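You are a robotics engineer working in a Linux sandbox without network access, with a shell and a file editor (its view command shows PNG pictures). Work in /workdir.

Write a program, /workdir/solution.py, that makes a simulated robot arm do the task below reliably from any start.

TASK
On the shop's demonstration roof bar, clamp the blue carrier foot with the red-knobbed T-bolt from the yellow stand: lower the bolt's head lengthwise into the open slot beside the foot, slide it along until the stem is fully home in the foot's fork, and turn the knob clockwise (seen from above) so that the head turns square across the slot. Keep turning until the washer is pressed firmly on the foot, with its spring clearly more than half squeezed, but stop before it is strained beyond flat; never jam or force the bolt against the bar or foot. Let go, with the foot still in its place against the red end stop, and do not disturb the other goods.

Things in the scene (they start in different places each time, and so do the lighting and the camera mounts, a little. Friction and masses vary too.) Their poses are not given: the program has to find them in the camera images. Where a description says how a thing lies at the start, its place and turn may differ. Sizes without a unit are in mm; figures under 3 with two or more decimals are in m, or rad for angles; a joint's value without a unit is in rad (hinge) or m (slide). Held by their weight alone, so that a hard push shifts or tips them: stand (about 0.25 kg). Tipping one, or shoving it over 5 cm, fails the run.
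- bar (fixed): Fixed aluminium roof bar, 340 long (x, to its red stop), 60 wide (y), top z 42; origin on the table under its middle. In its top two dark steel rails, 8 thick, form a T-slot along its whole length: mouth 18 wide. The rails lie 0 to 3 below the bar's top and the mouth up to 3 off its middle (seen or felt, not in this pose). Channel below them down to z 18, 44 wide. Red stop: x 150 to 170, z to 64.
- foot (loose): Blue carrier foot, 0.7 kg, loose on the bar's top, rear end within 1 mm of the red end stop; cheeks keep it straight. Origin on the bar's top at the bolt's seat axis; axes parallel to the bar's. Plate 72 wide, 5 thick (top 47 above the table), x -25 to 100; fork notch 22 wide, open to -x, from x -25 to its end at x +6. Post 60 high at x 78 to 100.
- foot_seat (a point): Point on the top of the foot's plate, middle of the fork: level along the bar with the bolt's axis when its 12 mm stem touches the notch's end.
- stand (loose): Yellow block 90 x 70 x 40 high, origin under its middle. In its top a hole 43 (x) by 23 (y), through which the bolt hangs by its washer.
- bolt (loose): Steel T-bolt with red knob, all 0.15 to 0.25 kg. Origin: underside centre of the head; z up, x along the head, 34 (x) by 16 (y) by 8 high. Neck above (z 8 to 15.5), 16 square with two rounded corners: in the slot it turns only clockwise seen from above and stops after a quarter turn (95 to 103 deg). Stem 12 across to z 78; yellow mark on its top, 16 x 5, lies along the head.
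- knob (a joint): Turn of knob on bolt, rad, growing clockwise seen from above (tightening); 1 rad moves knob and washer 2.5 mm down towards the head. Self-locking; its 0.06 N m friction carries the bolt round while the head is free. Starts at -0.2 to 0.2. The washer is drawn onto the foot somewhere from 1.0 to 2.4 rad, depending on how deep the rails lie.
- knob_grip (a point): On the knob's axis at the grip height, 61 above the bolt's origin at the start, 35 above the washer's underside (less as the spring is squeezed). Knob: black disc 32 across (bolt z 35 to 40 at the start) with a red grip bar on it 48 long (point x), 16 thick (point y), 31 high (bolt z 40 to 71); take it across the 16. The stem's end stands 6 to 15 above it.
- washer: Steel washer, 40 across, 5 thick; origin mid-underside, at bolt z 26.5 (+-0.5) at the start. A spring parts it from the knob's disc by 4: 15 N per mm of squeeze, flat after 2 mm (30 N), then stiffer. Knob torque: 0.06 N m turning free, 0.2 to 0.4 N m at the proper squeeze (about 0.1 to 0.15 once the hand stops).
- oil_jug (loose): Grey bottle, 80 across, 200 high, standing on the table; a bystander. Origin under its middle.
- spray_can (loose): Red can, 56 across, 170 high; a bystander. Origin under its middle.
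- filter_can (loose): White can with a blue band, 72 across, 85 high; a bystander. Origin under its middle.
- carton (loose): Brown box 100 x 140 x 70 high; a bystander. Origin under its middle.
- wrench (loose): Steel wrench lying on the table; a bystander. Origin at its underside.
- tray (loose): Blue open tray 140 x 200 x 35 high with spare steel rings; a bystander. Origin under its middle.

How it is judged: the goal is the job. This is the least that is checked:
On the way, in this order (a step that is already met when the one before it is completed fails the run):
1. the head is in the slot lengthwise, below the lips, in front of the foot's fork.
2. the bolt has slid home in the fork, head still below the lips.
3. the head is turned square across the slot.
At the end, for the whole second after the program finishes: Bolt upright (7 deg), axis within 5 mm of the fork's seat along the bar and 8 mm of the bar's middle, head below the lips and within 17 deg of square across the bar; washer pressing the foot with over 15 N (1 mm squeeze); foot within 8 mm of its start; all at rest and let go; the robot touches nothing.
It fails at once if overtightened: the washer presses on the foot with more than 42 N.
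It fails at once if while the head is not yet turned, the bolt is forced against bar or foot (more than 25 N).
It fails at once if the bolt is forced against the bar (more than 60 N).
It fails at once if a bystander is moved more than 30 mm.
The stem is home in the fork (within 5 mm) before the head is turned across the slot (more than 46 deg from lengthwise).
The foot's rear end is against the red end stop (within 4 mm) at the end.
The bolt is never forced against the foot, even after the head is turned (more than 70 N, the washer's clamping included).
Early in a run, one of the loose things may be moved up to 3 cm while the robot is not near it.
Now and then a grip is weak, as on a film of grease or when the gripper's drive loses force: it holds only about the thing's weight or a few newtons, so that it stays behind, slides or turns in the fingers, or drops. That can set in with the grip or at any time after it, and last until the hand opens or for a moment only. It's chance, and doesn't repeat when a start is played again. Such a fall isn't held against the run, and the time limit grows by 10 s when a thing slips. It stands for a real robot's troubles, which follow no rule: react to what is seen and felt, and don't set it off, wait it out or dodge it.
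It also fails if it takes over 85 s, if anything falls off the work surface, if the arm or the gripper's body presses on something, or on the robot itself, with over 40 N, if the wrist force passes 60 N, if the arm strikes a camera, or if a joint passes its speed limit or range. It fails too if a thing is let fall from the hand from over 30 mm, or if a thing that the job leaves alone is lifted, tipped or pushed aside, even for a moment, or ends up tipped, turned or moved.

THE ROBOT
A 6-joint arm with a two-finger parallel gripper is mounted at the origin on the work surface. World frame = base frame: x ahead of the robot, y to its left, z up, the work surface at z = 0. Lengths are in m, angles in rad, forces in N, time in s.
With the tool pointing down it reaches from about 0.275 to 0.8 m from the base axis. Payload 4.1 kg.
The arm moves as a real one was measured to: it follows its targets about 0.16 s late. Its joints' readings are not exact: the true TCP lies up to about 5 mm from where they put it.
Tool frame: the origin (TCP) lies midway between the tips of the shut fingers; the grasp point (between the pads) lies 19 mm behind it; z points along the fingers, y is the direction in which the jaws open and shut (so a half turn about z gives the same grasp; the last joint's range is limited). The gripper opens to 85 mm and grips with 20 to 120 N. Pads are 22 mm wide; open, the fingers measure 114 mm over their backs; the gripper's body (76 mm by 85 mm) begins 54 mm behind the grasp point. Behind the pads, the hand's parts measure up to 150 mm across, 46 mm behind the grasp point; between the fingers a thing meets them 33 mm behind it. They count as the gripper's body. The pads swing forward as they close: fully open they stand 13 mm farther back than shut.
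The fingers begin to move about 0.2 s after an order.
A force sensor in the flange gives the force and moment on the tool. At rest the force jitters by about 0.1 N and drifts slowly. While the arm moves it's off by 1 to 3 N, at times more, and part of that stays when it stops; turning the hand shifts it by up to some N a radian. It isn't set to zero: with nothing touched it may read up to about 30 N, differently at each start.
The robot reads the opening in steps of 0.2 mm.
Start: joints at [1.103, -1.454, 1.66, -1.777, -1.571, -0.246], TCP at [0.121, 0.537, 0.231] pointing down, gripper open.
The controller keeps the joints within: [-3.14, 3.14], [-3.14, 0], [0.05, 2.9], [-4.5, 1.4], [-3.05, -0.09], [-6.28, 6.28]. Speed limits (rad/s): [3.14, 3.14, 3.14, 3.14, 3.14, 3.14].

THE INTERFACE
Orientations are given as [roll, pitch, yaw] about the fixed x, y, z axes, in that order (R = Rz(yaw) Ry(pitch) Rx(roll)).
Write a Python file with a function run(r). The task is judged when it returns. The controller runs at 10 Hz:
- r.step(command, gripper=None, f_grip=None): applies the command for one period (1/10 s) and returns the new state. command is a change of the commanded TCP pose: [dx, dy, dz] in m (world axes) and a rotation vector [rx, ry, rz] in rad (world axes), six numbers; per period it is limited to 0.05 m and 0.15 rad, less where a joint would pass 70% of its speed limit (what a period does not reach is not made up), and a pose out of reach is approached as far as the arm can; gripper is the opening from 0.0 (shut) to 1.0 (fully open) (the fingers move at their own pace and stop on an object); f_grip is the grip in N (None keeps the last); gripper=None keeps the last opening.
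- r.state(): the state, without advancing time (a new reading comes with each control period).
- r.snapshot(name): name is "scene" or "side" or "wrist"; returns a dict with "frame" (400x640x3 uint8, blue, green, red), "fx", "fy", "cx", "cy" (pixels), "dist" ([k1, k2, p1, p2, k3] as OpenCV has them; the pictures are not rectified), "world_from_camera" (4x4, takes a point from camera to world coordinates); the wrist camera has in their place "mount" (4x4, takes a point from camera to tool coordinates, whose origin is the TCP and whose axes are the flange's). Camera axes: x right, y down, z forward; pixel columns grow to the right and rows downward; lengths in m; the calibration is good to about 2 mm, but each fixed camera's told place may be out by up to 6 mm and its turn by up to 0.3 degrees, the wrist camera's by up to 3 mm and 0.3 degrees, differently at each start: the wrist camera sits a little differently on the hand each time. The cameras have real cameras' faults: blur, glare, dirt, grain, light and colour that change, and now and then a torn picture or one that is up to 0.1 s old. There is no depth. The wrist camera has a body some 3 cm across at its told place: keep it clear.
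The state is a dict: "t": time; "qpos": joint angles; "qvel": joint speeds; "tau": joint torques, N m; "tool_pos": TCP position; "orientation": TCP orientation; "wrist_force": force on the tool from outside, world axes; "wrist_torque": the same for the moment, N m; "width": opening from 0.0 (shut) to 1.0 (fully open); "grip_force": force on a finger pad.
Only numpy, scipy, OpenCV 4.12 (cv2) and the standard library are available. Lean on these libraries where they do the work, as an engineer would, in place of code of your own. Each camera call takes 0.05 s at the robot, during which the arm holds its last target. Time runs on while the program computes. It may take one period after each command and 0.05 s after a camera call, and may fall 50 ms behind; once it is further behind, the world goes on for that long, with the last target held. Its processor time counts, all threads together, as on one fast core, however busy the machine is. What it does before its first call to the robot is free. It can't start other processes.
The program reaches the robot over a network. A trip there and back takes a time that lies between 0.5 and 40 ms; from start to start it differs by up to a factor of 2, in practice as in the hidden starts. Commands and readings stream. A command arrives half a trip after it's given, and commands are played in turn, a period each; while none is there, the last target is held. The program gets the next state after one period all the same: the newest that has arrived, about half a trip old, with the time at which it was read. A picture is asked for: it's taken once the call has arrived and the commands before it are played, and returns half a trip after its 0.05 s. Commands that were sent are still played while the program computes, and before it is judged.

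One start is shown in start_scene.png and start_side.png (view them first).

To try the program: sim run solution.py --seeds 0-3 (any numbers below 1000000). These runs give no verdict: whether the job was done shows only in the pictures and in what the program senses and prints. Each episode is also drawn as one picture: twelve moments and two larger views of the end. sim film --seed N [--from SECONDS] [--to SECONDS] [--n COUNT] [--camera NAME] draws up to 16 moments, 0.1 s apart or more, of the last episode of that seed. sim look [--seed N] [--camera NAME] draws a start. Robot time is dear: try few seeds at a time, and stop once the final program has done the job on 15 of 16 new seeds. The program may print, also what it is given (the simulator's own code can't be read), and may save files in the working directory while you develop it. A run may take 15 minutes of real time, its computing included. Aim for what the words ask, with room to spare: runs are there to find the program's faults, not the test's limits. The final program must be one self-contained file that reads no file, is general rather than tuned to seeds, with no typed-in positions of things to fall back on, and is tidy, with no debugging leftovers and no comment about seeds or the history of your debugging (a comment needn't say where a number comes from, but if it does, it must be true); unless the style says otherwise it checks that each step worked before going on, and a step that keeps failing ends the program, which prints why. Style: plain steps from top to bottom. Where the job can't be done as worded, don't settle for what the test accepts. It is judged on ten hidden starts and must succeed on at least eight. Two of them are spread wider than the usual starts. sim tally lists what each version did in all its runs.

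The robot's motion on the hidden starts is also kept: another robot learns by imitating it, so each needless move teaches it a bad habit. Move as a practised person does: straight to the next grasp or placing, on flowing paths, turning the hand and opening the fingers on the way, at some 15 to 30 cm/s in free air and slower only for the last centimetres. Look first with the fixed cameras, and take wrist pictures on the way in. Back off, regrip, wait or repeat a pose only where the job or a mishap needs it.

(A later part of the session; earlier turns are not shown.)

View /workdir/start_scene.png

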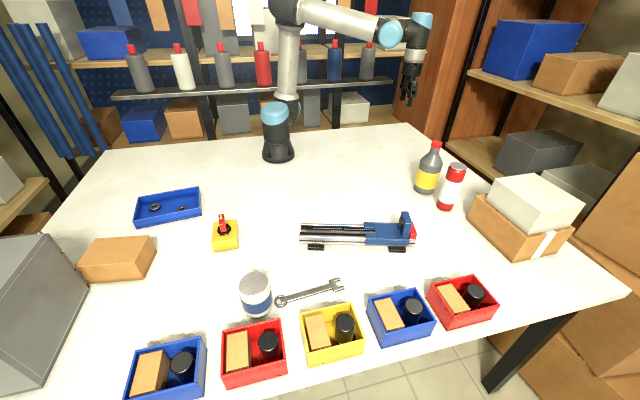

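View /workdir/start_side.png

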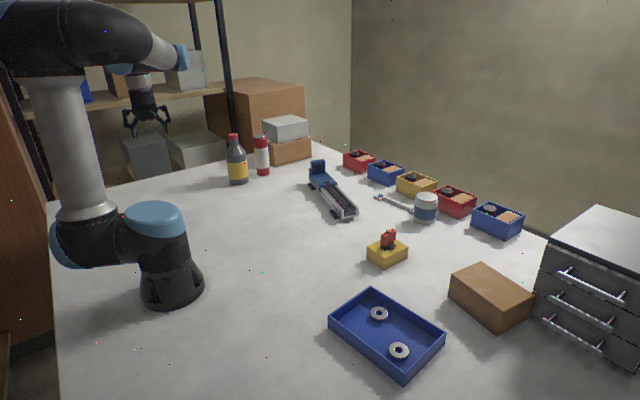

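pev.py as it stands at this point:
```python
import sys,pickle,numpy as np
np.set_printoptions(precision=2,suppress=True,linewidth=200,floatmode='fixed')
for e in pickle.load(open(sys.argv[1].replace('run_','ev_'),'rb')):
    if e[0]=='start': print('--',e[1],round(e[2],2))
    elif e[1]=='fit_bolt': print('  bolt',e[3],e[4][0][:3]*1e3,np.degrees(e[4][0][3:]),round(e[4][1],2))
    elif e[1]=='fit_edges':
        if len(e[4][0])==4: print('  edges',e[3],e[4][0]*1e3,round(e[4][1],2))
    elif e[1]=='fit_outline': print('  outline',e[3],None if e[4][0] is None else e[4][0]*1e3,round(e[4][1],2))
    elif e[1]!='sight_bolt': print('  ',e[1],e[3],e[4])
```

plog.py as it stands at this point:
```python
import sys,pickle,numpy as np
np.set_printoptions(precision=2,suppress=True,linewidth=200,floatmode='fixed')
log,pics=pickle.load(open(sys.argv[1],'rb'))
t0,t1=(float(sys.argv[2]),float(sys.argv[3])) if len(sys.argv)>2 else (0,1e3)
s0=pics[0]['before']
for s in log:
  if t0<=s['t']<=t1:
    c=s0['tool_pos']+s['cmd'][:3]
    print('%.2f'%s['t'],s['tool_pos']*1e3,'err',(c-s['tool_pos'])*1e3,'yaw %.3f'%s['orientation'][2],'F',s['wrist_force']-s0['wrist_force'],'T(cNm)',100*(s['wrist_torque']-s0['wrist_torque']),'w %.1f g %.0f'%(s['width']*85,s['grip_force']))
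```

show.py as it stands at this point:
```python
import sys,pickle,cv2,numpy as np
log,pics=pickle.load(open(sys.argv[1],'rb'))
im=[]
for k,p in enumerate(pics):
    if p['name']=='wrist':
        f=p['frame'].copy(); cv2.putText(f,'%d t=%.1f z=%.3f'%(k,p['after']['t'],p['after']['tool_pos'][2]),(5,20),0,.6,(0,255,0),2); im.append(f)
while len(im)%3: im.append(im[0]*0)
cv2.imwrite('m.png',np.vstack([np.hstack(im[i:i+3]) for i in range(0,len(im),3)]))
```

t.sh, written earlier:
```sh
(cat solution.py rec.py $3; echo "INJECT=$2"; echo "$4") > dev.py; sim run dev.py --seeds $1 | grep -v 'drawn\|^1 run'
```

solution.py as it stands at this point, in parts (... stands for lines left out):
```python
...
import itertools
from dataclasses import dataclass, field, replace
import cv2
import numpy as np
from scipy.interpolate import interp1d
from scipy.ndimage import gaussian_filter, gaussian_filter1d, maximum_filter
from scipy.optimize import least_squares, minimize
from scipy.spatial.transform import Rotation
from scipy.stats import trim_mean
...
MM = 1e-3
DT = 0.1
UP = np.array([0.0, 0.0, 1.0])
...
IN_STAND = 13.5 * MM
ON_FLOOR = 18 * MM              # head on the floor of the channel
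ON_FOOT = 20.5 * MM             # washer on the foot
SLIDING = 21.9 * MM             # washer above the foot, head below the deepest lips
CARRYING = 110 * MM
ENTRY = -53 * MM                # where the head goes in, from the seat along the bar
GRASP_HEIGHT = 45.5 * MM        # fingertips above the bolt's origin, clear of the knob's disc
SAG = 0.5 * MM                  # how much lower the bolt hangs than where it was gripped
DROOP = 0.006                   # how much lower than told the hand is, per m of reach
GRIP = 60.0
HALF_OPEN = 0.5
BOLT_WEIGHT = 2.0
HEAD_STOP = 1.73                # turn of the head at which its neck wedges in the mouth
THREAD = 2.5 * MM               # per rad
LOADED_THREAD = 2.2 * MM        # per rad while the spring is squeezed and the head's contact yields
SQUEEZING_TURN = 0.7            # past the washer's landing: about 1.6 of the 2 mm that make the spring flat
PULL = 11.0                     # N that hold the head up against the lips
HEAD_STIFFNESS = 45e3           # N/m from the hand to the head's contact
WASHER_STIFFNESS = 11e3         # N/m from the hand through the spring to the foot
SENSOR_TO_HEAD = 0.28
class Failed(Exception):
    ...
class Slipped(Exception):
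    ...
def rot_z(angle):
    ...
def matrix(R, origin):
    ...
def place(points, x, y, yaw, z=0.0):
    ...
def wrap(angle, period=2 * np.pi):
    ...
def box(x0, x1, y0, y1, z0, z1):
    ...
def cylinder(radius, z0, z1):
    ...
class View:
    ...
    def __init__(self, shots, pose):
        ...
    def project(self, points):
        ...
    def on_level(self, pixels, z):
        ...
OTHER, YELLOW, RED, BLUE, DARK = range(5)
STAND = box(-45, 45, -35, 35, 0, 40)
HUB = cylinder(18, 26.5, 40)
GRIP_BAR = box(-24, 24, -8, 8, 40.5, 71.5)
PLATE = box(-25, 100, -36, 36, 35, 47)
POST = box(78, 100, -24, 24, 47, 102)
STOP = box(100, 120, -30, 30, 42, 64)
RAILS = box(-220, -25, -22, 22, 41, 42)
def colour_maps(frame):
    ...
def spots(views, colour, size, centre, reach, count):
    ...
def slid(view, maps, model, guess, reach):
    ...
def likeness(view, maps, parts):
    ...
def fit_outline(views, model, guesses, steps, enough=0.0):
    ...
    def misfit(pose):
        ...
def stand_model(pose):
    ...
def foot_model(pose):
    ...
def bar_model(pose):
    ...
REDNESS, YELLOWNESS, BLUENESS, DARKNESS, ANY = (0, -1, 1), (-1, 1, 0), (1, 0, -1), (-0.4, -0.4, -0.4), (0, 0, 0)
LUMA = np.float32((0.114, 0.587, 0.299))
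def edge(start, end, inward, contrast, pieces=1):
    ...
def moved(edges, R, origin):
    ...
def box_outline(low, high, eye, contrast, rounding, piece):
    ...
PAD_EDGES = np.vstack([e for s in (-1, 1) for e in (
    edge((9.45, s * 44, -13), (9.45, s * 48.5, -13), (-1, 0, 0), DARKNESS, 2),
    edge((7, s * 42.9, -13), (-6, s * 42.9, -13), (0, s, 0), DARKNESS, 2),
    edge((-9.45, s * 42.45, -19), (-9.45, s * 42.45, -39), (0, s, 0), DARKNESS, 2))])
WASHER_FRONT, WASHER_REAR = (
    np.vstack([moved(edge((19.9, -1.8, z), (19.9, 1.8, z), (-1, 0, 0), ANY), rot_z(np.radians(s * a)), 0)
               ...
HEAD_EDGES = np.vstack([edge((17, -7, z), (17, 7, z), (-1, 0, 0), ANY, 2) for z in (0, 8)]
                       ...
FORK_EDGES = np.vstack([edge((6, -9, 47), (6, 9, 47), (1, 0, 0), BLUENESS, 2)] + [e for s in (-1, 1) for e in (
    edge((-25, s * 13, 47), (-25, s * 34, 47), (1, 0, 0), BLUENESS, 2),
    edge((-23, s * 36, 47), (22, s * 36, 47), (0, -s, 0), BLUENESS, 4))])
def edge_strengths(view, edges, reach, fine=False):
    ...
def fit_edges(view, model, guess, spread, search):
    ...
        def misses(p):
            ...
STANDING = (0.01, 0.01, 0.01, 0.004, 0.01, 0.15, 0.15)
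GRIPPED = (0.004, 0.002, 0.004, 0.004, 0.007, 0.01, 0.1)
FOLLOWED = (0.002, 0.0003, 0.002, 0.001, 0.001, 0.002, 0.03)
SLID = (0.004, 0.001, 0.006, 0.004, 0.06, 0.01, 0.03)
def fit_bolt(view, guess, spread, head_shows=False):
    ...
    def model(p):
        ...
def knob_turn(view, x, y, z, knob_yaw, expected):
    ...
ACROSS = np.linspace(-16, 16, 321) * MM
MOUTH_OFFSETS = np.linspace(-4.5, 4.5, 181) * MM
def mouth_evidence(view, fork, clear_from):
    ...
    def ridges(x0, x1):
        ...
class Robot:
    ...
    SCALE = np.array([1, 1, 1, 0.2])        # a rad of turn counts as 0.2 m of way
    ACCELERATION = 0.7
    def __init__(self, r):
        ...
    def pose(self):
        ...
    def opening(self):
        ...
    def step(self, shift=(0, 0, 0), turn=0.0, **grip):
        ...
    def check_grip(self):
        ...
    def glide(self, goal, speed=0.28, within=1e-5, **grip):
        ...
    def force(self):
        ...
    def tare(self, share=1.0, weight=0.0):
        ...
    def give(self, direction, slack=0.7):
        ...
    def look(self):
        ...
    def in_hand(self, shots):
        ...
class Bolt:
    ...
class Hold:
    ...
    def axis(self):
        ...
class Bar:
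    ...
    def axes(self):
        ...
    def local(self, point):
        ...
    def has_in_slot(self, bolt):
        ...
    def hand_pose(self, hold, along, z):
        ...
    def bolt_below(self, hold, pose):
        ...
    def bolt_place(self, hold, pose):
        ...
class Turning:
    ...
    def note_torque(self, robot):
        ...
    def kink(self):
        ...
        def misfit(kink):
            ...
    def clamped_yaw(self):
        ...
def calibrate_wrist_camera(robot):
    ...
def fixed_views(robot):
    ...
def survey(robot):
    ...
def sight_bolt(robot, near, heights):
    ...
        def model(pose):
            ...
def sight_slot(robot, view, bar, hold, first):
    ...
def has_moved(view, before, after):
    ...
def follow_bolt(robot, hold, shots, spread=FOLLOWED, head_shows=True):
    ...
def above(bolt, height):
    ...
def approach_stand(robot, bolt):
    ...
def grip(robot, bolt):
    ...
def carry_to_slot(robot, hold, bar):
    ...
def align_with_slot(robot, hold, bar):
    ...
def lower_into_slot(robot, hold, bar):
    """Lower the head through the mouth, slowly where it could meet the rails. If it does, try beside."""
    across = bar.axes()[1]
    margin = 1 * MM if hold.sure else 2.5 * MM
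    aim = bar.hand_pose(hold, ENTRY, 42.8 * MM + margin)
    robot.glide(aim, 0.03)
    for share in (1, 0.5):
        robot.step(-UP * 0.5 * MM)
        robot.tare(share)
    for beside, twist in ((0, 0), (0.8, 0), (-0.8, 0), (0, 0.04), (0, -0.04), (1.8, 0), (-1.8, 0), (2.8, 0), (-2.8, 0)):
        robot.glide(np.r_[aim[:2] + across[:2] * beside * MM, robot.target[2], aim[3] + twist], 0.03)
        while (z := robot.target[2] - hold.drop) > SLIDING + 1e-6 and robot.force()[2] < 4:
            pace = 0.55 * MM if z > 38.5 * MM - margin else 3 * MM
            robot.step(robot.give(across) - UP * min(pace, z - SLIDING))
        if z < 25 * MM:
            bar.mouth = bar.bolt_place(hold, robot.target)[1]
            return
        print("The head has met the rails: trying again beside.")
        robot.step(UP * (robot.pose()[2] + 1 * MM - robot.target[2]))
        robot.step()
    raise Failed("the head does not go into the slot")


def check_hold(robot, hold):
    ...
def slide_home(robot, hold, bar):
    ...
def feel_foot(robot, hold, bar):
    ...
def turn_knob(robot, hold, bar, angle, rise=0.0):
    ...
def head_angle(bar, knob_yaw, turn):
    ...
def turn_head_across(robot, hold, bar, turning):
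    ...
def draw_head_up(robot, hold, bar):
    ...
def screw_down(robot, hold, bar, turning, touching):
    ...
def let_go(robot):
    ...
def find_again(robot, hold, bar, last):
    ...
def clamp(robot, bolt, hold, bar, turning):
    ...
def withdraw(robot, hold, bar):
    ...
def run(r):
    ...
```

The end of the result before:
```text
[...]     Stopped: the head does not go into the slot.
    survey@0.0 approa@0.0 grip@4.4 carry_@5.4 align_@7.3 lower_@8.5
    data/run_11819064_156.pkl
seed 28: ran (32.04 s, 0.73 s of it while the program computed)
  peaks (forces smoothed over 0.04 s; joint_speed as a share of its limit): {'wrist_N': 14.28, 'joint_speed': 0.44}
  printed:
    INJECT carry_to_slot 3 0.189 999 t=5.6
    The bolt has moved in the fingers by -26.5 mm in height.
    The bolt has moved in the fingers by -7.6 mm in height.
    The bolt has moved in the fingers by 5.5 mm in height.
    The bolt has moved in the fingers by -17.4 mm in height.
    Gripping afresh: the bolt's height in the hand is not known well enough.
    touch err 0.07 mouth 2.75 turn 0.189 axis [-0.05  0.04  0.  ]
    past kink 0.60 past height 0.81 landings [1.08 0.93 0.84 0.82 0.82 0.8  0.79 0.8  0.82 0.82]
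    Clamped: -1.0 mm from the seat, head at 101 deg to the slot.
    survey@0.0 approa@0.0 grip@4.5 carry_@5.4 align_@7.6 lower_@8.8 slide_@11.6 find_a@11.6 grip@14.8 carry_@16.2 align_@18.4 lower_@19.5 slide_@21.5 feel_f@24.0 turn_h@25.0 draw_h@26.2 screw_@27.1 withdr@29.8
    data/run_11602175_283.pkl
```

```bash
cd /workdir && python3 pev.py data/run_11819064_156.pkl | tail -32; python3 plog.py data/run_11819064_156.pkl 7.8 10.2 | cut -c1-150;python3 show.py data/run_11819064_156.pkl; cp m.png m2.png; python3 pev.py data/run_11602175_283.pkl | sed -n '/carry/,/find_a/p' | head -60;  python3 plog.py data/run_11602175_283.pkl 5.4 7.2 | cut -c1-150; python3 show.py data/run_11602175_283.pkl; sim tally | tail -4
```

View /workdir/m2.png

View /workdir/m.png

```text
  edges 0 [-0.84  0.87  0.99  1.84] 1.0
-- survey 0.0
  outline 2 [ 576.09 -251.91 1689.34] 0.66
  outline 2 [ 576.53 -251.55 2729.05] 0.76
  outline 2 [ 514.82  177.99 1608.97] 0.62
-- approach_stand 0.0
  outline 3 [ 578.03 -254.10 2535.05] 0.58
   knob_turn 3 0.15286325680854773
  bolt 3 [ 578.33 -254.31   10.39] [  0.01   0.10 144.67   9.65] 1.0
  outline 4 [ 579.21 -254.90 2497.69] 0.55
   knob_turn 4 0.3339158412314398
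  bolt 4 [ 577.70 -253.94   12.30] [ -0.02   0.04 145.45   9.19] 0.94
-- grip 4.42
  bolt 5 [  0.30  -0.25 -46.32] [-0.02  0.16  0.28  8.48] 0.9
-- carry_to_slot 5.38
  bolt 8 [  0.21   0.25 -46.57] [ 0.46  0.11 -0.20  8.59] 0.97
-- align_with_slot 7.28
  outline 9 [ 513.41  181.20 1627.10] 0.57
  edges 9 [ 513.50  181.77 1608.52    2.54] 0.86
  edges 10 [ 512.92  186.10 1605.91    2.03] 0.79
  bolt 10 [  0.84   0.34 -45.28] [ 0.45  0.11 -0.14  8.22] 0.9
  edges 11 [ 513.25  181.61 1609.08    2.95] 1.0
  edges 12 [ 513.18  181.39 1608.42    2.99] 1.0
  bolt 12 [  6.80   0.29 -41.57] [ 0.46  0.11 -0.21  7.65] 0.66
  bolt 13 [  8.43  -2.49 -45.91] [ 0.47  0.11 -0.19 10.76] 0.76
  bolt 13 [ 10.26  -1.09 -38.82] [ 0.42 -1.98  0.09  7.46] 0.72
  bolt 13 [  8.31  -3.20 -60.77] [ 0.36 -5.66 -0.95 10.49] 0.79
  bolt 13 [  3.32  -3.82 -64.10] [ 0.26  2.63 -1.77  8.12] 0.52
  bolt 13 [  3.42  -6.26 -70.75] [ 0.91  2.40  3.45 13.49] 0.66
  bolt 13 [ -3.77  -2.25 -35.70] [ 0.11 -2.82 -0.42  7.71] 0.72
-- lower_into_slot 8.54
7.84 [517.71  99.23 126.10] err [ -3.11  15.67 -10.31] yaw 1.471 F [ 1.40 -0.41 -1.72] T(cNm) [-0.45 -4.35 -3.35] w 15.0 g 60
7.94 [515.75 109.11 119.50] err [-2.69 13.43 -8.94] yaw 1.464 F [ 0.01  1.05 -1.21] T(cNm) [ 5.72  1.45 -0.65] w 15.0 g 60
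8.09 [513.54 119.96 112.00] err [-1.07  7.32 -6.55] yaw 1.458 F [-0.64  1.53 -1.88] T(cNm) [ 4.87  2.48 -1.67] w 15.0 g 60
8.19 [512.81 124.75 107.68] err [-0.92  7.26 -7.34] yaw 1.455 F [ 0.22  1.04 -1.96] T(cNm) [ 2.90  1.29 -1.45] w 15.0 g 60
8.34 [512.04 130.17 101.67] err [ 0.10 -0.09 -4.82] yaw 1.454 F [ 0.36  0.04 -0.10] T(cNm) [ 3.87  1.40 -2.15] w 17.0 g 60
8.44 [512.14 130.20  98.58] err [ 0.26 -2.05 -5.21] yaw 1.454 F [-0.16 -0.29  1.01] T(cNm) [ 1.90  2.44 -0.79] w 17.0 g 60
8.54 [512.25 129.07  95.43] err [ 0.20 -1.33 -2.78] yaw 1.455 F [-0.48 -0.51 -0.03] T(cNm) [-0.22  2.47 -1.20] w 17.0 g 60
8.83 [512.30 127.69  92.93] err [-0.71 -1.10  2.35] yaw 1.456 F [-0.05  0.59 -0.72] T(cNm) [ 2.80  0.27 -1.69] w 17.0 g 60
8.93 [511.84 127.00  94.36] err [-1.12 -1.57  3.55] yaw 1.456 F [-0.65  0.35 -0.90] T(cNm) [ 2.61  3.21 -2.33] w 17.0 g 60
9.03 [511.13 126.00  96.62] err [-1.27 -1.72  3.91] yaw 1.455 F [ 0.22  1.57 -0.20] T(cNm) [ 4.22 -1.25 -1.76] w 17.0 g 60
9.13 [510.32 124.89  99.15] err [-1.32 -1.77  4.02] yaw 1.455 F [-0.83  1.62 -0.42] T(cNm) [ 5.36  3.17 -0.93] w 17.0 g 60
9.23 [509.50 123.77 101.70] err [-1.15 -1.52  3.45] yaw 1.455 F [-0.29  1.24  0.09] T(cNm) [ 4.47  0.79 -1.55] w 17.0 g 60
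9.33 [508.85 122.85 103.76] err [-0.50 -0.60  0.89] yaw 1.455 F [ 0.32  0.57 -0.29] T(cNm) [ 2.54  0.53 -1.84] w 17.0 g 60
9.43 [508.54 122.44 104.43] err [-0.19 -0.19 -0.29] yaw 1.455 F [0.52 0.19 0.42] T(cNm) [ 2.28  0.48 -1.78] w 17.0 g 60
9.53 [508.41 122.30 104.27] err [-0.06 -0.06 -0.68] yaw 1.455 F [ 0.19 -0.02  0.72] T(cNm) [ 0.71  0.21 -1.47] w 17.0 g 60
9.63 [508.37 122.26 103.84] err [-0.02 -0.02 -0.80] yaw 1.455 F [ 0.12 -0.07  0.55] T(cNm) [ 0.98  0.90 -1.81] w 17.0 g 60
9.73 [508.35 122.25 103.32] err [-0.00 -0.01 -0.83] yaw 1.455 F [0.53 0.19 1.27] T(cNm) [ 2.47  1.02 -1.84] w 17.0 g 60
9.83 [508.35 122.25 102.79] err [-0.00 -0.00 -0.85] yaw 1.455 F [-0.27  0.52  0.80] T(cNm) [ 1.09 -0.07 -1.85] w 17.0 g 60
9.93 [508.35 122.24 102.24] err [-0.00  0.00 -0.85] yaw 1.455 F [-0.33 -0.02  0.75] T(cNm) [ 2.59  1.96 -2.54] w 17.0 g 60
10.03 [508.35 122.25 101.69] err [ 0.00 -0.01 -0.85] yaw 1.455 F [-0.39  0.86  0.38] T(cNm) [ 3.64  2.51 -0.63] w 17.0 g 60
10.13 [508.35 122.24 101.14] err [ 0.00  0.00 -0.85] yaw 1.455 F [0.03 0.43 0.14] T(cNm) [ 2.47 -0.03 -0.20] w 17.0 g 60
-- carry_to_slot 5.38
  bolt 8 [ -3.81  -4.30 -38.49] [-0.14  0.23  1.32 10.80] 0.45
  bolt 9 [ -4.92  -3.70 -46.91] [0.00 0.32 0.96 1.29] 0.45
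  bolt 9 [ -8.21  -5.96 -49.73] [-0.87  1.33  0.62 10.96] 0.48
  bolt 9 [ -7.70  -5.53 -53.91] [-0.64  3.02  0.49  6.41] 0.66
  bolt 9 [ -1.36  -5.54 -71.93] [-0.40 -1.53  0.84  2.73] 0.69
  bolt 9 [ -9.79   7.24 -76.06] [ 1.17  0.21  1.39 12.50] 0.52
  bolt 9 [ -1.53  -5.47 -37.04] [-1.93  4.18  0.57  8.89] 0.52
-- align_with_slot 7.59
  outline 10 [ 672.08  199.91 1707.75] 0.54
  edges 10 [ 673.32  200.55 1663.16    0.66] 0.93
  edges 11 [ 671.95  199.08 1677.43    4.90] 1.0
  bolt 11 [  0.20  -3.18 -82.73] [-0.40 -1.53  0.84  3.34] 0.52
  bolt 12 [  3.97  -2.61 -71.82] [-0.39 -1.53  0.84  3.82] 0.48
  bolt 12 [  0.10  -4.35 -81.61] [-0.32  0.25  0.92  6.07] 0.48
  bolt 12 [  0.78  -3.46 -82.17] [-0.37  5.26  0.97  3.42] 0.52
  bolt 12 [ -0.74  -4.21 -85.48] [-0.36 -0.53  1.01  4.73] 0.41
  bolt 12 [  3.48  -2.79 -79.67] [-0.41  4.23  0.93  2.31] 0.55
  bolt 12 [ -1.44  -3.59 -79.55] [-0.40 -1.44  1.01  2.92] 0.62
  edges 13 [ 671.87  199.62 1675.19    4.47] 1.0
  edges 14 [ 671.81  199.57 1674.44    4.65] 0.93
  bolt 14 [ -1.04  -3.72 -77.52] [-0.38 -1.44  1.01  5.82] 0.45
  bolt 15 [  0.31  -3.67 -72.04] [-0.39 -1.44  1.01  6.22] 0.48
  bolt 15 [  0.50  -3.27 -74.09] [ 0.38 -4.61  1.12  4.72] 0.55
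  bolt 15 [  7.65  -2.82 -73.18] [-0.29  3.08  1.05  5.52] 0.52
  bolt 15 [  9.07  -2.99 -72.94] [-0.39  1.54  1.09  6.76] 0.52
  bolt 15 [  9.47  -3.01 -72.70] [-0.39  0.84  1.07  6.99] 0.48
  bolt 15 [  0.95  -2.56 -70.96] [0.35 0.43 1.10 2.81] 0.48
-- lower_into_slot 8.77
-- slide_home 11.63
  bolt 16 [  5.89  -3.68 -73.70] [ 0.39 -4.61  1.12  4.64] 0.43
  bolt 17 [  7.78  -3.34 -69.33] [ 0.38 -4.61  1.12  4.25] 0.38
  bolt 17 [  7.14  -3.29 -69.77] [ 0.41 -3.26  1.06  4.12] 0.43
  bolt 17 [  2.82  -0.91 -83.43] [-0.29 -5.38  2.26  4.53] 0.57
  bolt 17 [  2.26  -0.21 -91.46] [ 0.34 -4.95  1.14  4.04] 0.62
  bolt 17 [   1.38    1.69 -103.60] [ 0.36 -3.81  1.17  4.44] 0.57
  bolt 17 [  5.59  -4.77 -65.71] [ 0.38 -3.45  1.05  4.66] 0.43
-- find_again 11.63
-- carry_to_slot 16.2
  bolt 23 [ -0.00   0.07 -45.40] [ 0.26 -0.12  0.01 10.63] 0.93
-- align_with_slot 18.41
  outline 24 [ 671.71  197.92 1696.01] 0.53
  edges 24 [ 672.82  199.08 1665.10    0.91] 0.86
  edges 25 [ 672.02  199.61 1677.26    4.05] 1.0
  bolt 25 [  0.04   0.07 -45.65] [ 0.26 -0.12  0.02 10.17] 0.93
  edges 26 [ 671.94  199.41 1676.40    4.24] 1.0
  edges 27 [ 671.89  199.27 1674.16    4.04] 1.0
  bolt 27 [  0.18   0.13 -45.39] [ 0.27 -0.12  0.01 10.29] 0.93
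-- lower_into_slot 19.48
-- slide_home 21.52
  bolt 28 [ -0.15   0.09 -45.75] [ 0.27 -0.12 -0.02 10.69] 1.0
  bolt 29 [ -0.57  -0.01 -45.98] [ 0.28 -0.11 -0.01 10.28] 0.76
-- feel_foot 23.98
   feel_foot 29 0.06731657940240944
-- turn_head_across 25.03
   knob_turn 30 0.1815884443574889
-- draw_head_up 26.23
-- screw_down 27.08
-- withdraw 29.78
  outline 31 [  668.91   197.36 -2537.25] 0.59
5.53 [ 536.67 -245.39   59.86] err [ 0.11 -0.08  9.64] yaw 2.891 F [ 0.04  2.32 -2.26] T(cNm) [  0.76  48.43 -15.03] w 15.0 g 60
5.62 [ 536.47 -245.26   66.30] err [ 0.31 -0.22 24.20] yaw 2.891 F [-0.02  1.81 -4.19] T(cNm) [ -1.42  46.29 -16.03] w 15.0 g 60
5.72 [ 536.64 -245.39   81.71] err [ 0.14 -0.09 35.80] yaw 2.891 F [-1.35  2.23 -3.98] T(cNm) [ -2.71  43.62 -14.92] w 15.0 g 60
5.83 [ 537.23 -245.15  103.76] err [ 2.00  5.44 33.81] yaw 2.889 F [-0.15  2.61 -1.79] T(cNm) [-14.91  47.29 -16.63] w 15.0 g 60
5.92 [ 539.07 -241.63  125.19] err [ 4.97 13.31 25.25] yaw 2.872 F [-0.61  0.96 -0.33] T(cNm) [-10.37  47.55 -15.41] w 16.1 g 60
6.03 [ 542.73 -233.00  141.26] err [ 8.45 21.50 14.62] yaw 2.837 F [-1.26  0.70  0.32] T(cNm) [ -6.92  47.16 -11.32] w 16.1 g 60
6.12 [ 548.54 -219.16  150.67] err [11.34 28.20  5.27] yaw 2.780 F [-0.30  1.65  0.66] T(cNm) [ -8.40  42.82 -12.14] w 16.1 g 60
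6.22 [ 556.07 -201.22  154.38] err [12.51 30.80  1.62] yaw 2.707 F [0.97 2.34 1.98] T(cNm) [ -3.49  41.47 -11.65] w 16.1 g 60
6.38 [ 566.84 -175.23  155.79] err [10.44 25.34  0.27] yaw 2.602 F [-0.73  0.95  0.74] T(cNm) [-0.69 39.80 -7.07] w 16.1 g 60
6.48 [ 573.70 -159.12  155.98] err [12.28 29.77  0.14] yaw 2.534 F [-0.69  0.56 -0.60] T(cNm) [ 2.83 36.64 -5.93] w 16.1 g 60
6.58 [ 581.83 -140.11  156.09] err [12.85 31.30  0.10] yaw 2.455 F [0.03 2.16 1.14] T(cNm) [ 5.82 32.25 -6.53] w 16.1 g 60
6.68 [ 590.37 -120.03  156.17] err [13.01 31.76  0.07] yaw 2.373 F [ 1.58  2.74 -0.67] T(cNm) [ 6.07 30.53 -5.91] w 16.1 g 60
6.83 [601.28 -93.93 156.25] err [10.80 26.20  0.06] yaw 2.267 F [ 2.60 -0.28 -0.36] T(cNm) [ 1.51 30.95 -3.17] w 16.1 g 60
6.93 [608.40 -77.26 156.24] err [12.38 30.07  0.13] yaw 2.196 F [ 0.40  0.70 -0.54] T(cNm) [ 5.31 25.18 -2.02] w 16.1 g 60
7.03 [616.61 -58.08 156.38] err [12.87 31.42  0.05] yaw 2.117 F [0.16 2.12 0.34] T(cNm) [ 6.14 21.42 -0.49] w 16.1 g 60
7.19 [627.65 -31.59 156.43] err [10.53 25.48  0.06] yaw 2.010 F [-0.07  1.08  0.98] T(cNm) [ 6.40 20.11  2.15] w 16.1 g 60
version 22, dev.py: 1 runs, on seeds 12; peak wrist force 17 N, highest fall 0 mm, largest shift of a thing to be left alone 0 mm
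version 23, dev.py: 1 runs, on seeds 27; peak wrist force 44 N, highest fall 18 mm, largest shift of a thing to be left alone 0 mm
version 24, dev.py: 1 runs, on seeds 28; peak wrist force 14 N, highest fall 19 mm, largest shift of a thing to be left alone 1 mm
The program as it stands hasn't run.
```

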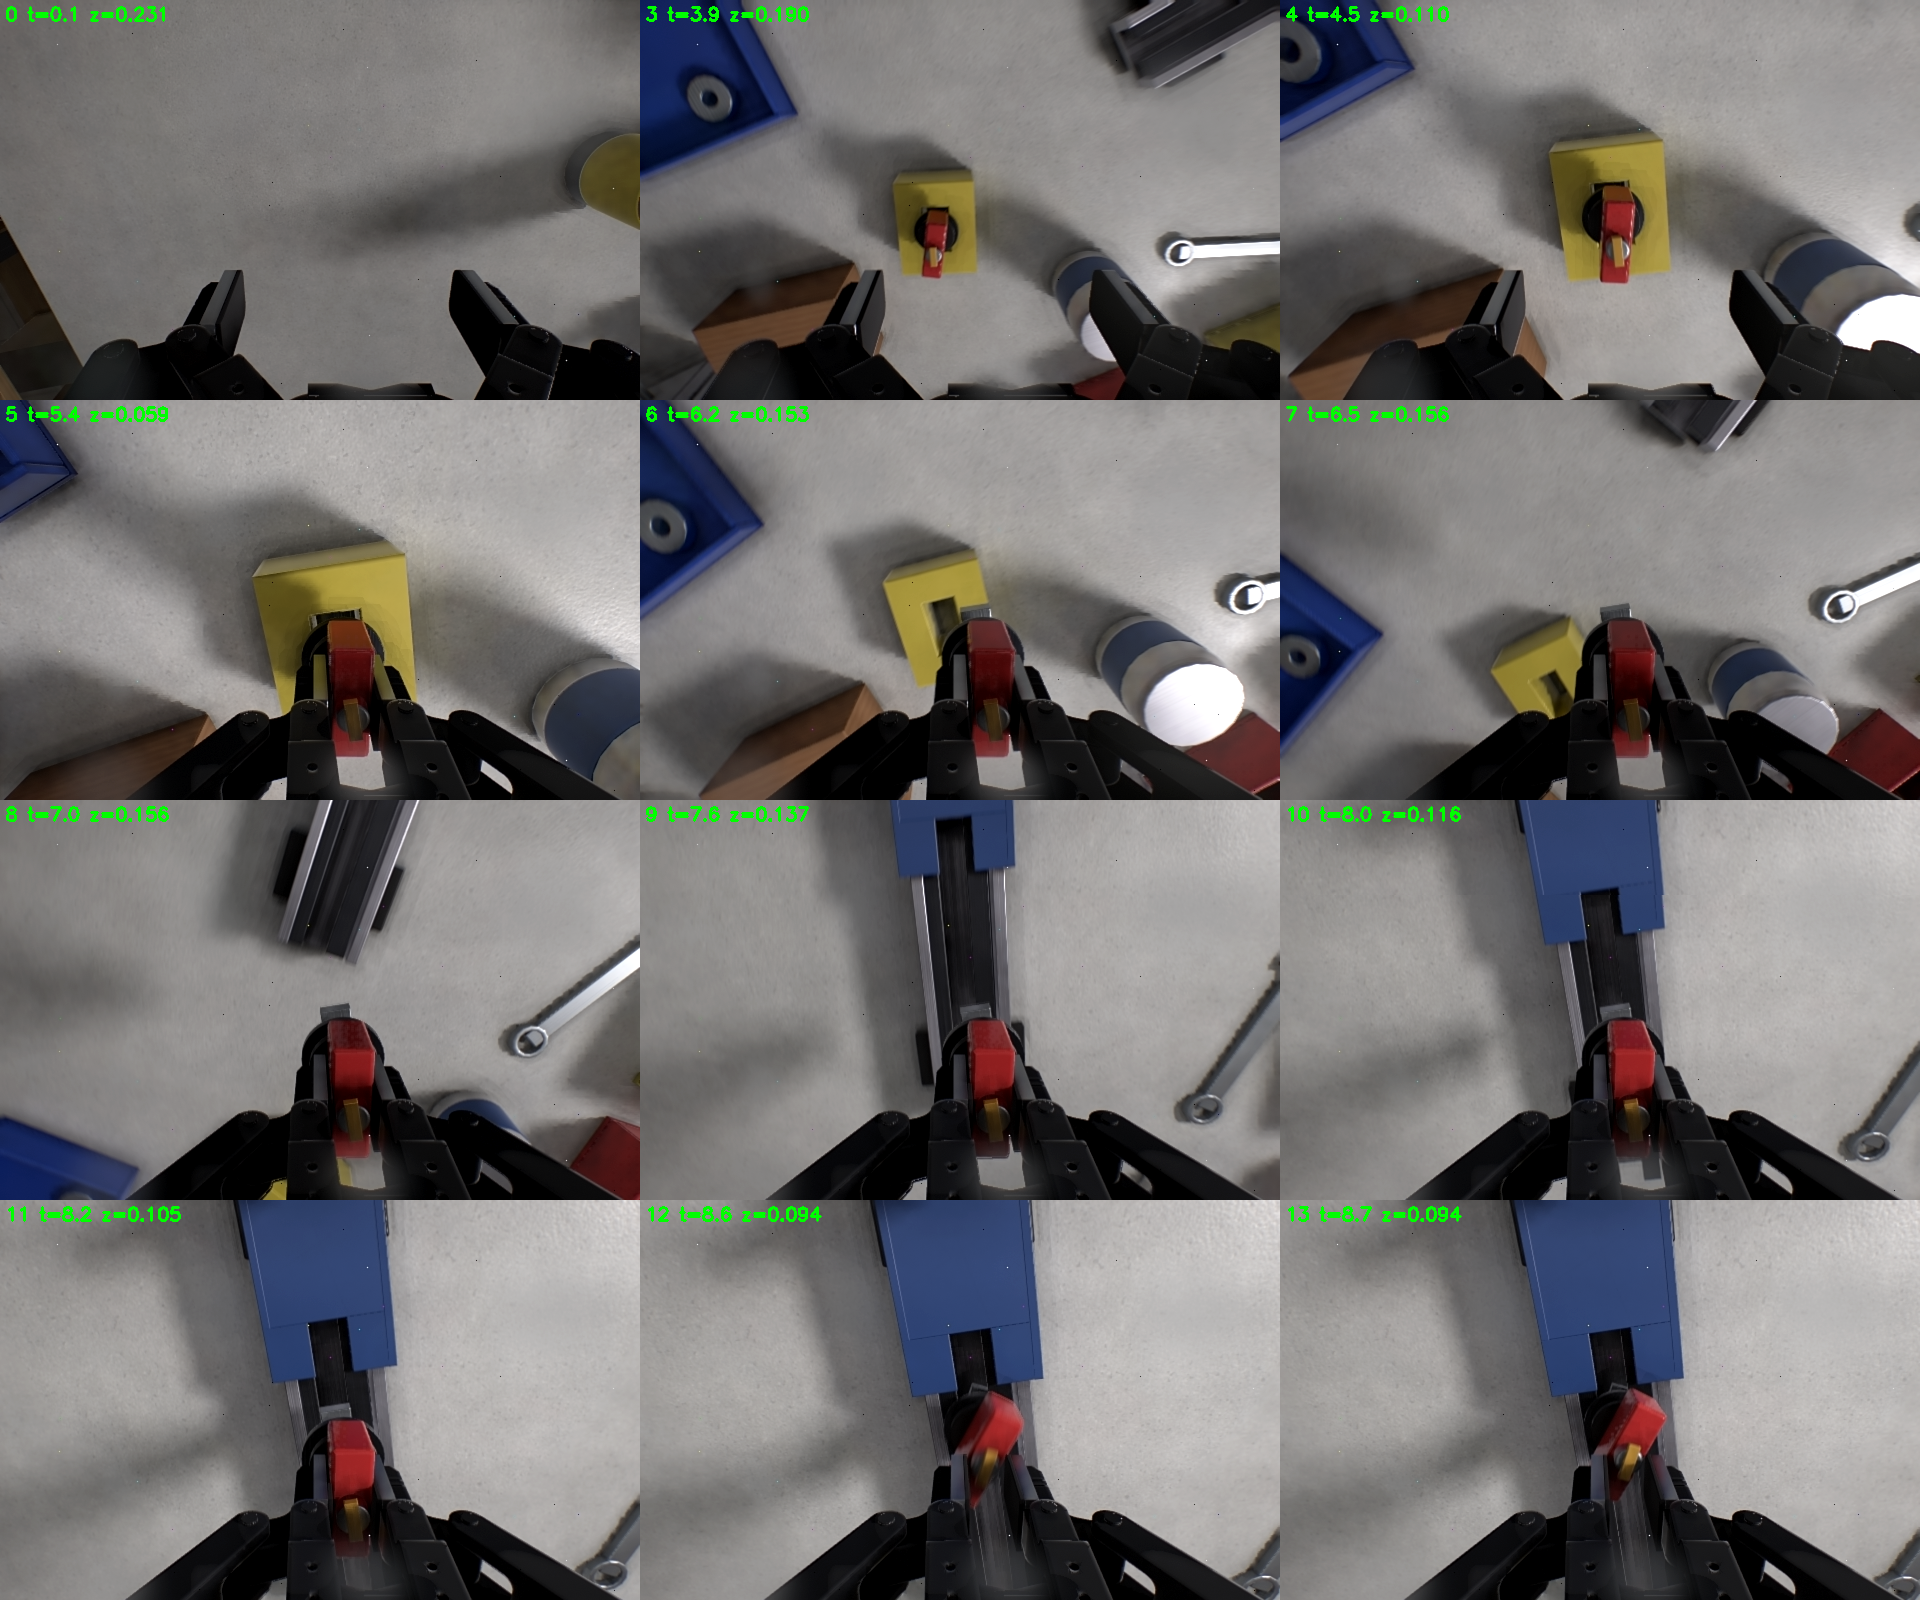

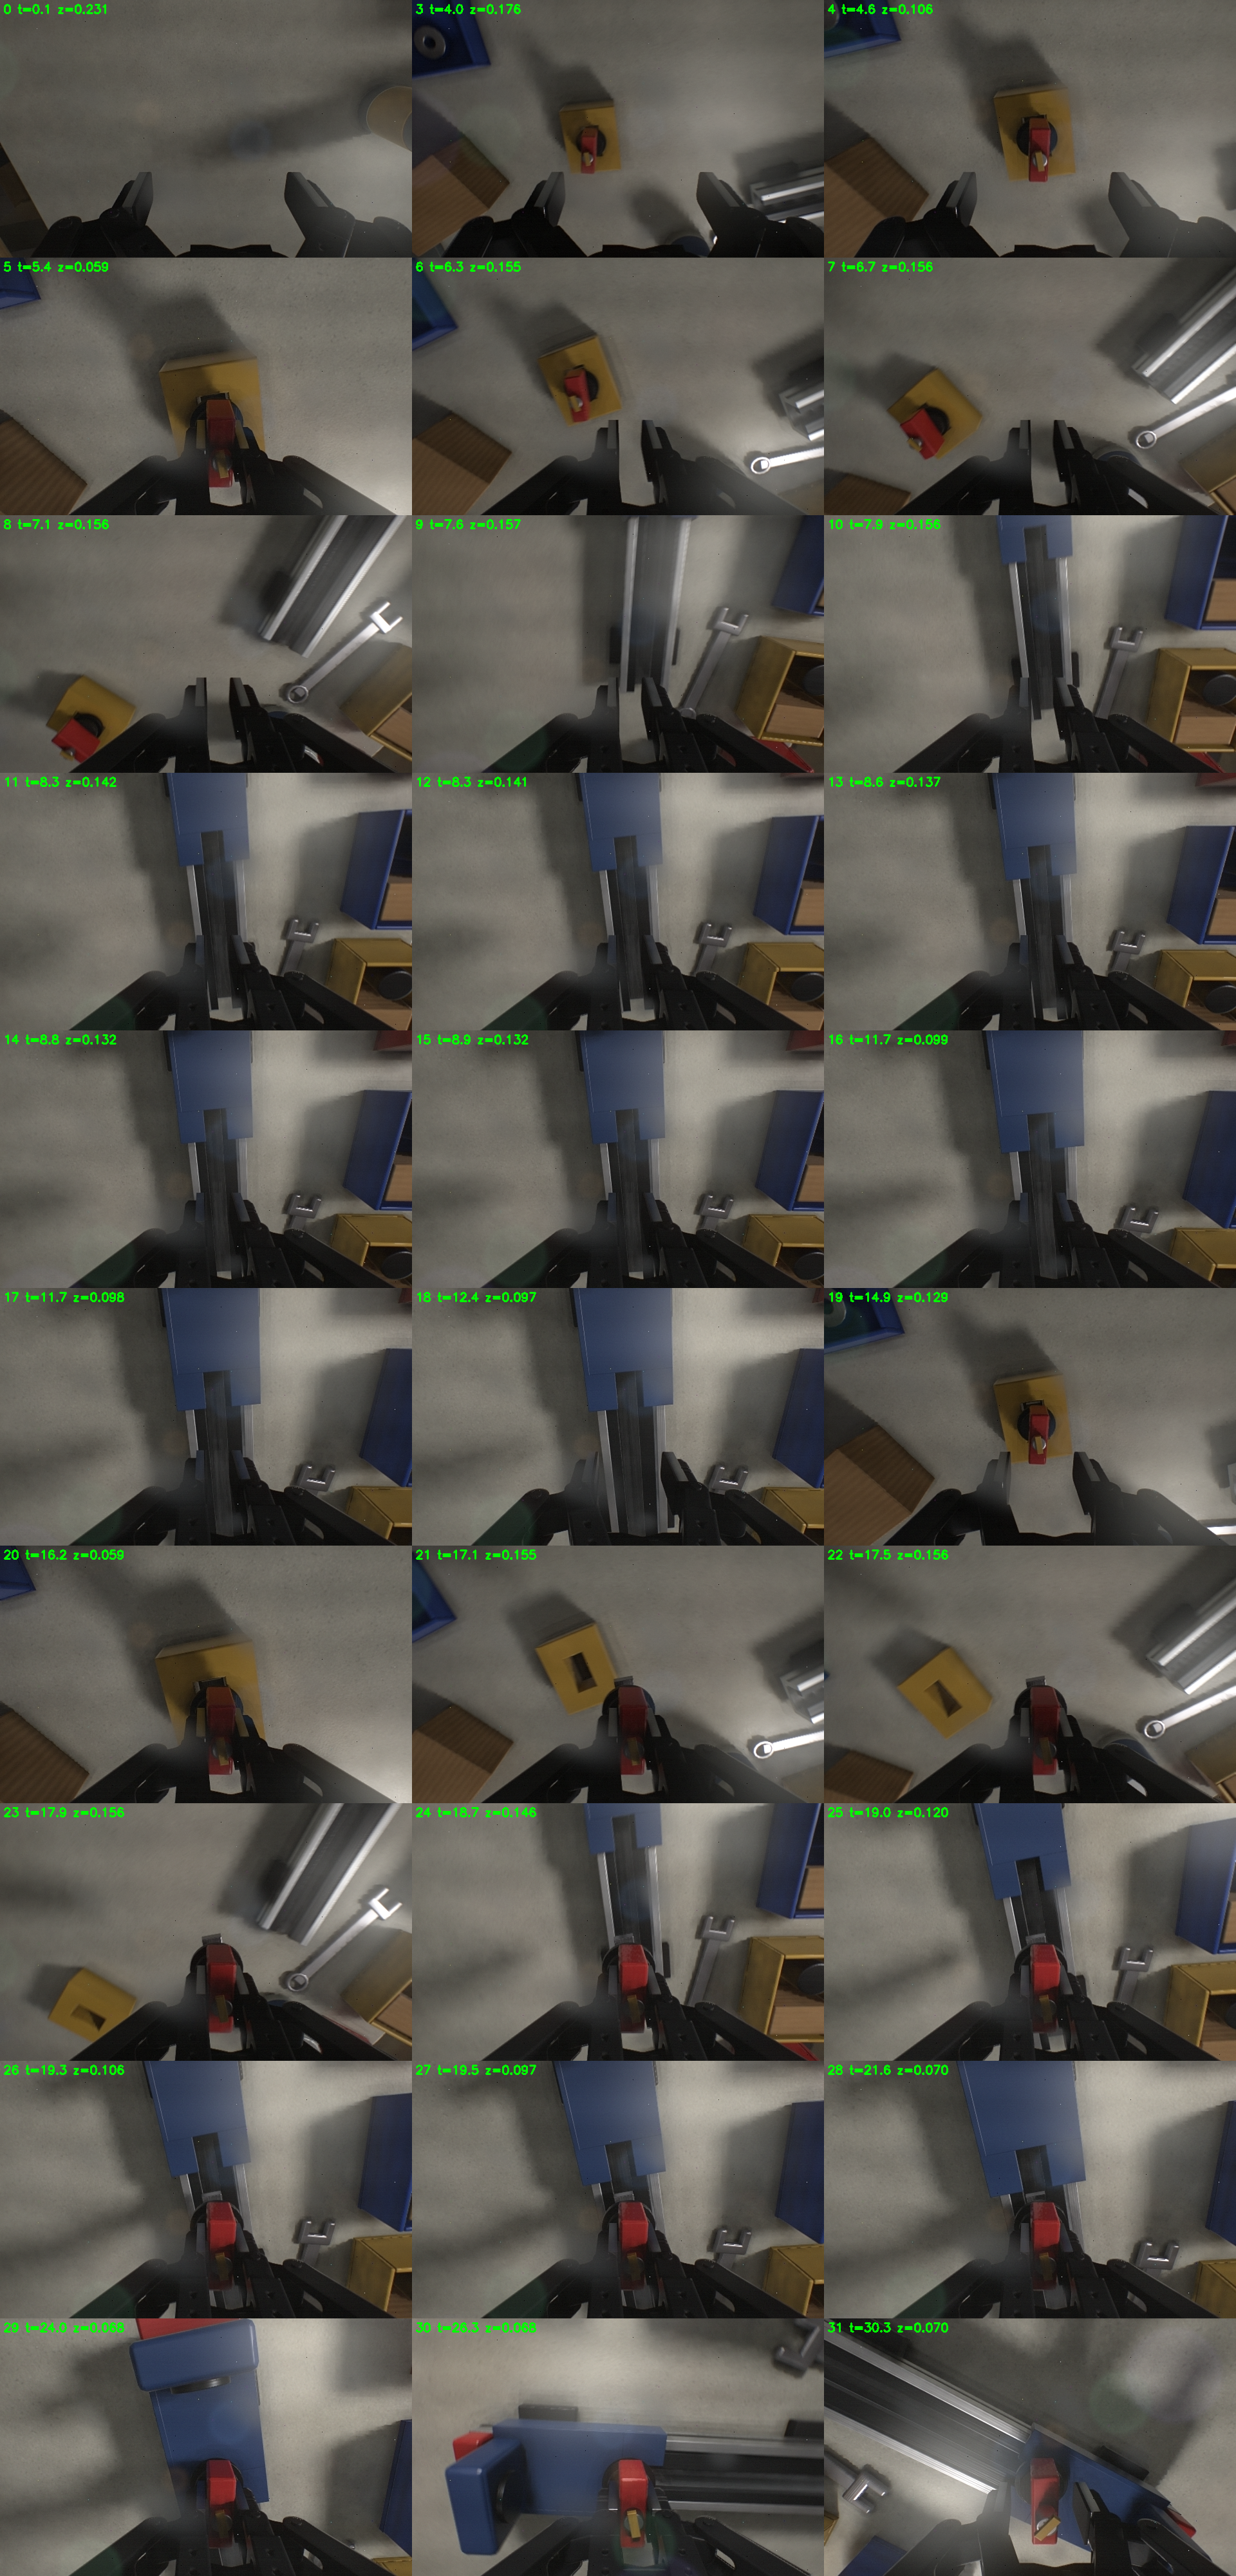

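```bash
cd /workdir && python3 - <<'E'
s=open('solution.py').read()
def rep(a,b):
    global s
    assert s.count(a)==1,(s.count(a),a); s=s.replace(a,b)
rep("pace = 0.55 * MM if z > 38.5 * MM - margin else 3 * MM","pace = 3 * MM if hold.sure and z < 37.5 * MM else 0.55 * MM")
rep('raise Failed("the head does not go into the slot")','raise Slipped("the head does not go into the slot")')
rep("    margin = 1 * MM if hold.sure else 2.5 * MM\n","")
rep("ENTRY, 42.8 * MM + margin)","ENTRY, 43.8 * MM if hold.sure else 47 * MM)")
open('solution.py','w').write(s)
E
bash t.sh 27 "[('carry_to_slot',12,0.189,1)]";  bash t.sh 28 "[('align_with_slot',4,0.188,2)]"; bash t.sh 29 "[('lower_into_slot',3,0.2,4)]"
```

```text
seed 27: ran (10.9 s, 0.33 s of it while the program computed)
  peaks (forces smoothed over 0.04 s; joint_speed as a share of its limit): {'wrist_N': 3.33, 'joint_speed': 0.36}
  printed:
    INJECT carry_to_slot 12 0.189 1 t=6.6
    Gripping afresh: the fingers stand 0 mm apart.
    Stopped: the bolt has fallen over.
    survey@0.0 approa@0.0 grip@4.3 carry_@5.3 find_a@7.1
    data/run_11819064_87.pkl
seed 28: ran (23.65 s, 0.93 s of it while the program computed)
  peaks (forces smoothed over 0.04 s; joint_speed as a share of its limit): {'wrist_N': 3.52, 'joint_speed': 0.4}
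  printed:
    INJECT align_with_slot 4 0.188 2 t=7.9
    The bolt has moved in the fingers by -46.5 mm in height.
    Gripping afresh: the fingers stand 0 mm apart.
    Gripping afresh: the foot is not felt under the washer.
    Gripping afresh: the foot is not felt under the washer.
    Gripping afresh: the foot is not felt under the washer.
    Gripping afresh: the foot is not felt under the washer.
    Stopped: the bolt keeps slipping.
    survey@0.0 approa@0.0 grip@4.4 carry_@5.3 align_@7.5 find_a@8.5 grip@9.4 feel_f@11.6 find_a@12.9 grip@13.4 feel_f@14.5 find_a@15.8 grip@16.3 feel_f@17.5 find_a@18.8 grip@19.3 feel_f@20.4 find_a@21.7
    data/run_11602175_203.pkl
seed 29: ran (29.18 s, 0.27 s of it while the program computed)
  peaks (forces smoothed over 0.04 s; joint_speed as a share of its limit): {'wrist_N': 18.67, 'joint_speed': 0.44}
  printed:
    INJECT lower_into_slot 3 0.2 4 t=9.3
    The head has met the rails: trying again beside.
    The head has met the rails: trying again beside.
    The head has met the rails: trying again beside.
    The head has met the rails: trying again beside.
    The head has met the rails: trying again beside.
    The head has met the rails: trying again beside.
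    The head has met the rails: trying again beside.
    The head has met the rails: trying again beside.
    The head has met the rails: trying again beside.
    Gripping afresh: the head does not go into the slot.
    touch err -0.22 mouth 0.50 turn 0.023 axis [-0.62  0.56  0.  ]
    past kink 0.70 past height 0.68 landings [0.89 0.87 0.87 0.69 0.7  0.68 0.69 0.68 0.68]
    Clamped: -1.7 mm from the seat, head at 99 deg to the slot.
    survey@0.0 approa@0.0 grip@4.5 carry_@5.4 align_@7.8 lower_@9.0 find_a@16.7 grip@17.2 slide_@18.4 feel_f@20.8 turn_h@22.0 draw_h@23.2 screw_@24.1 withdr@26.9
    data/run_11921436_266.pkl
```

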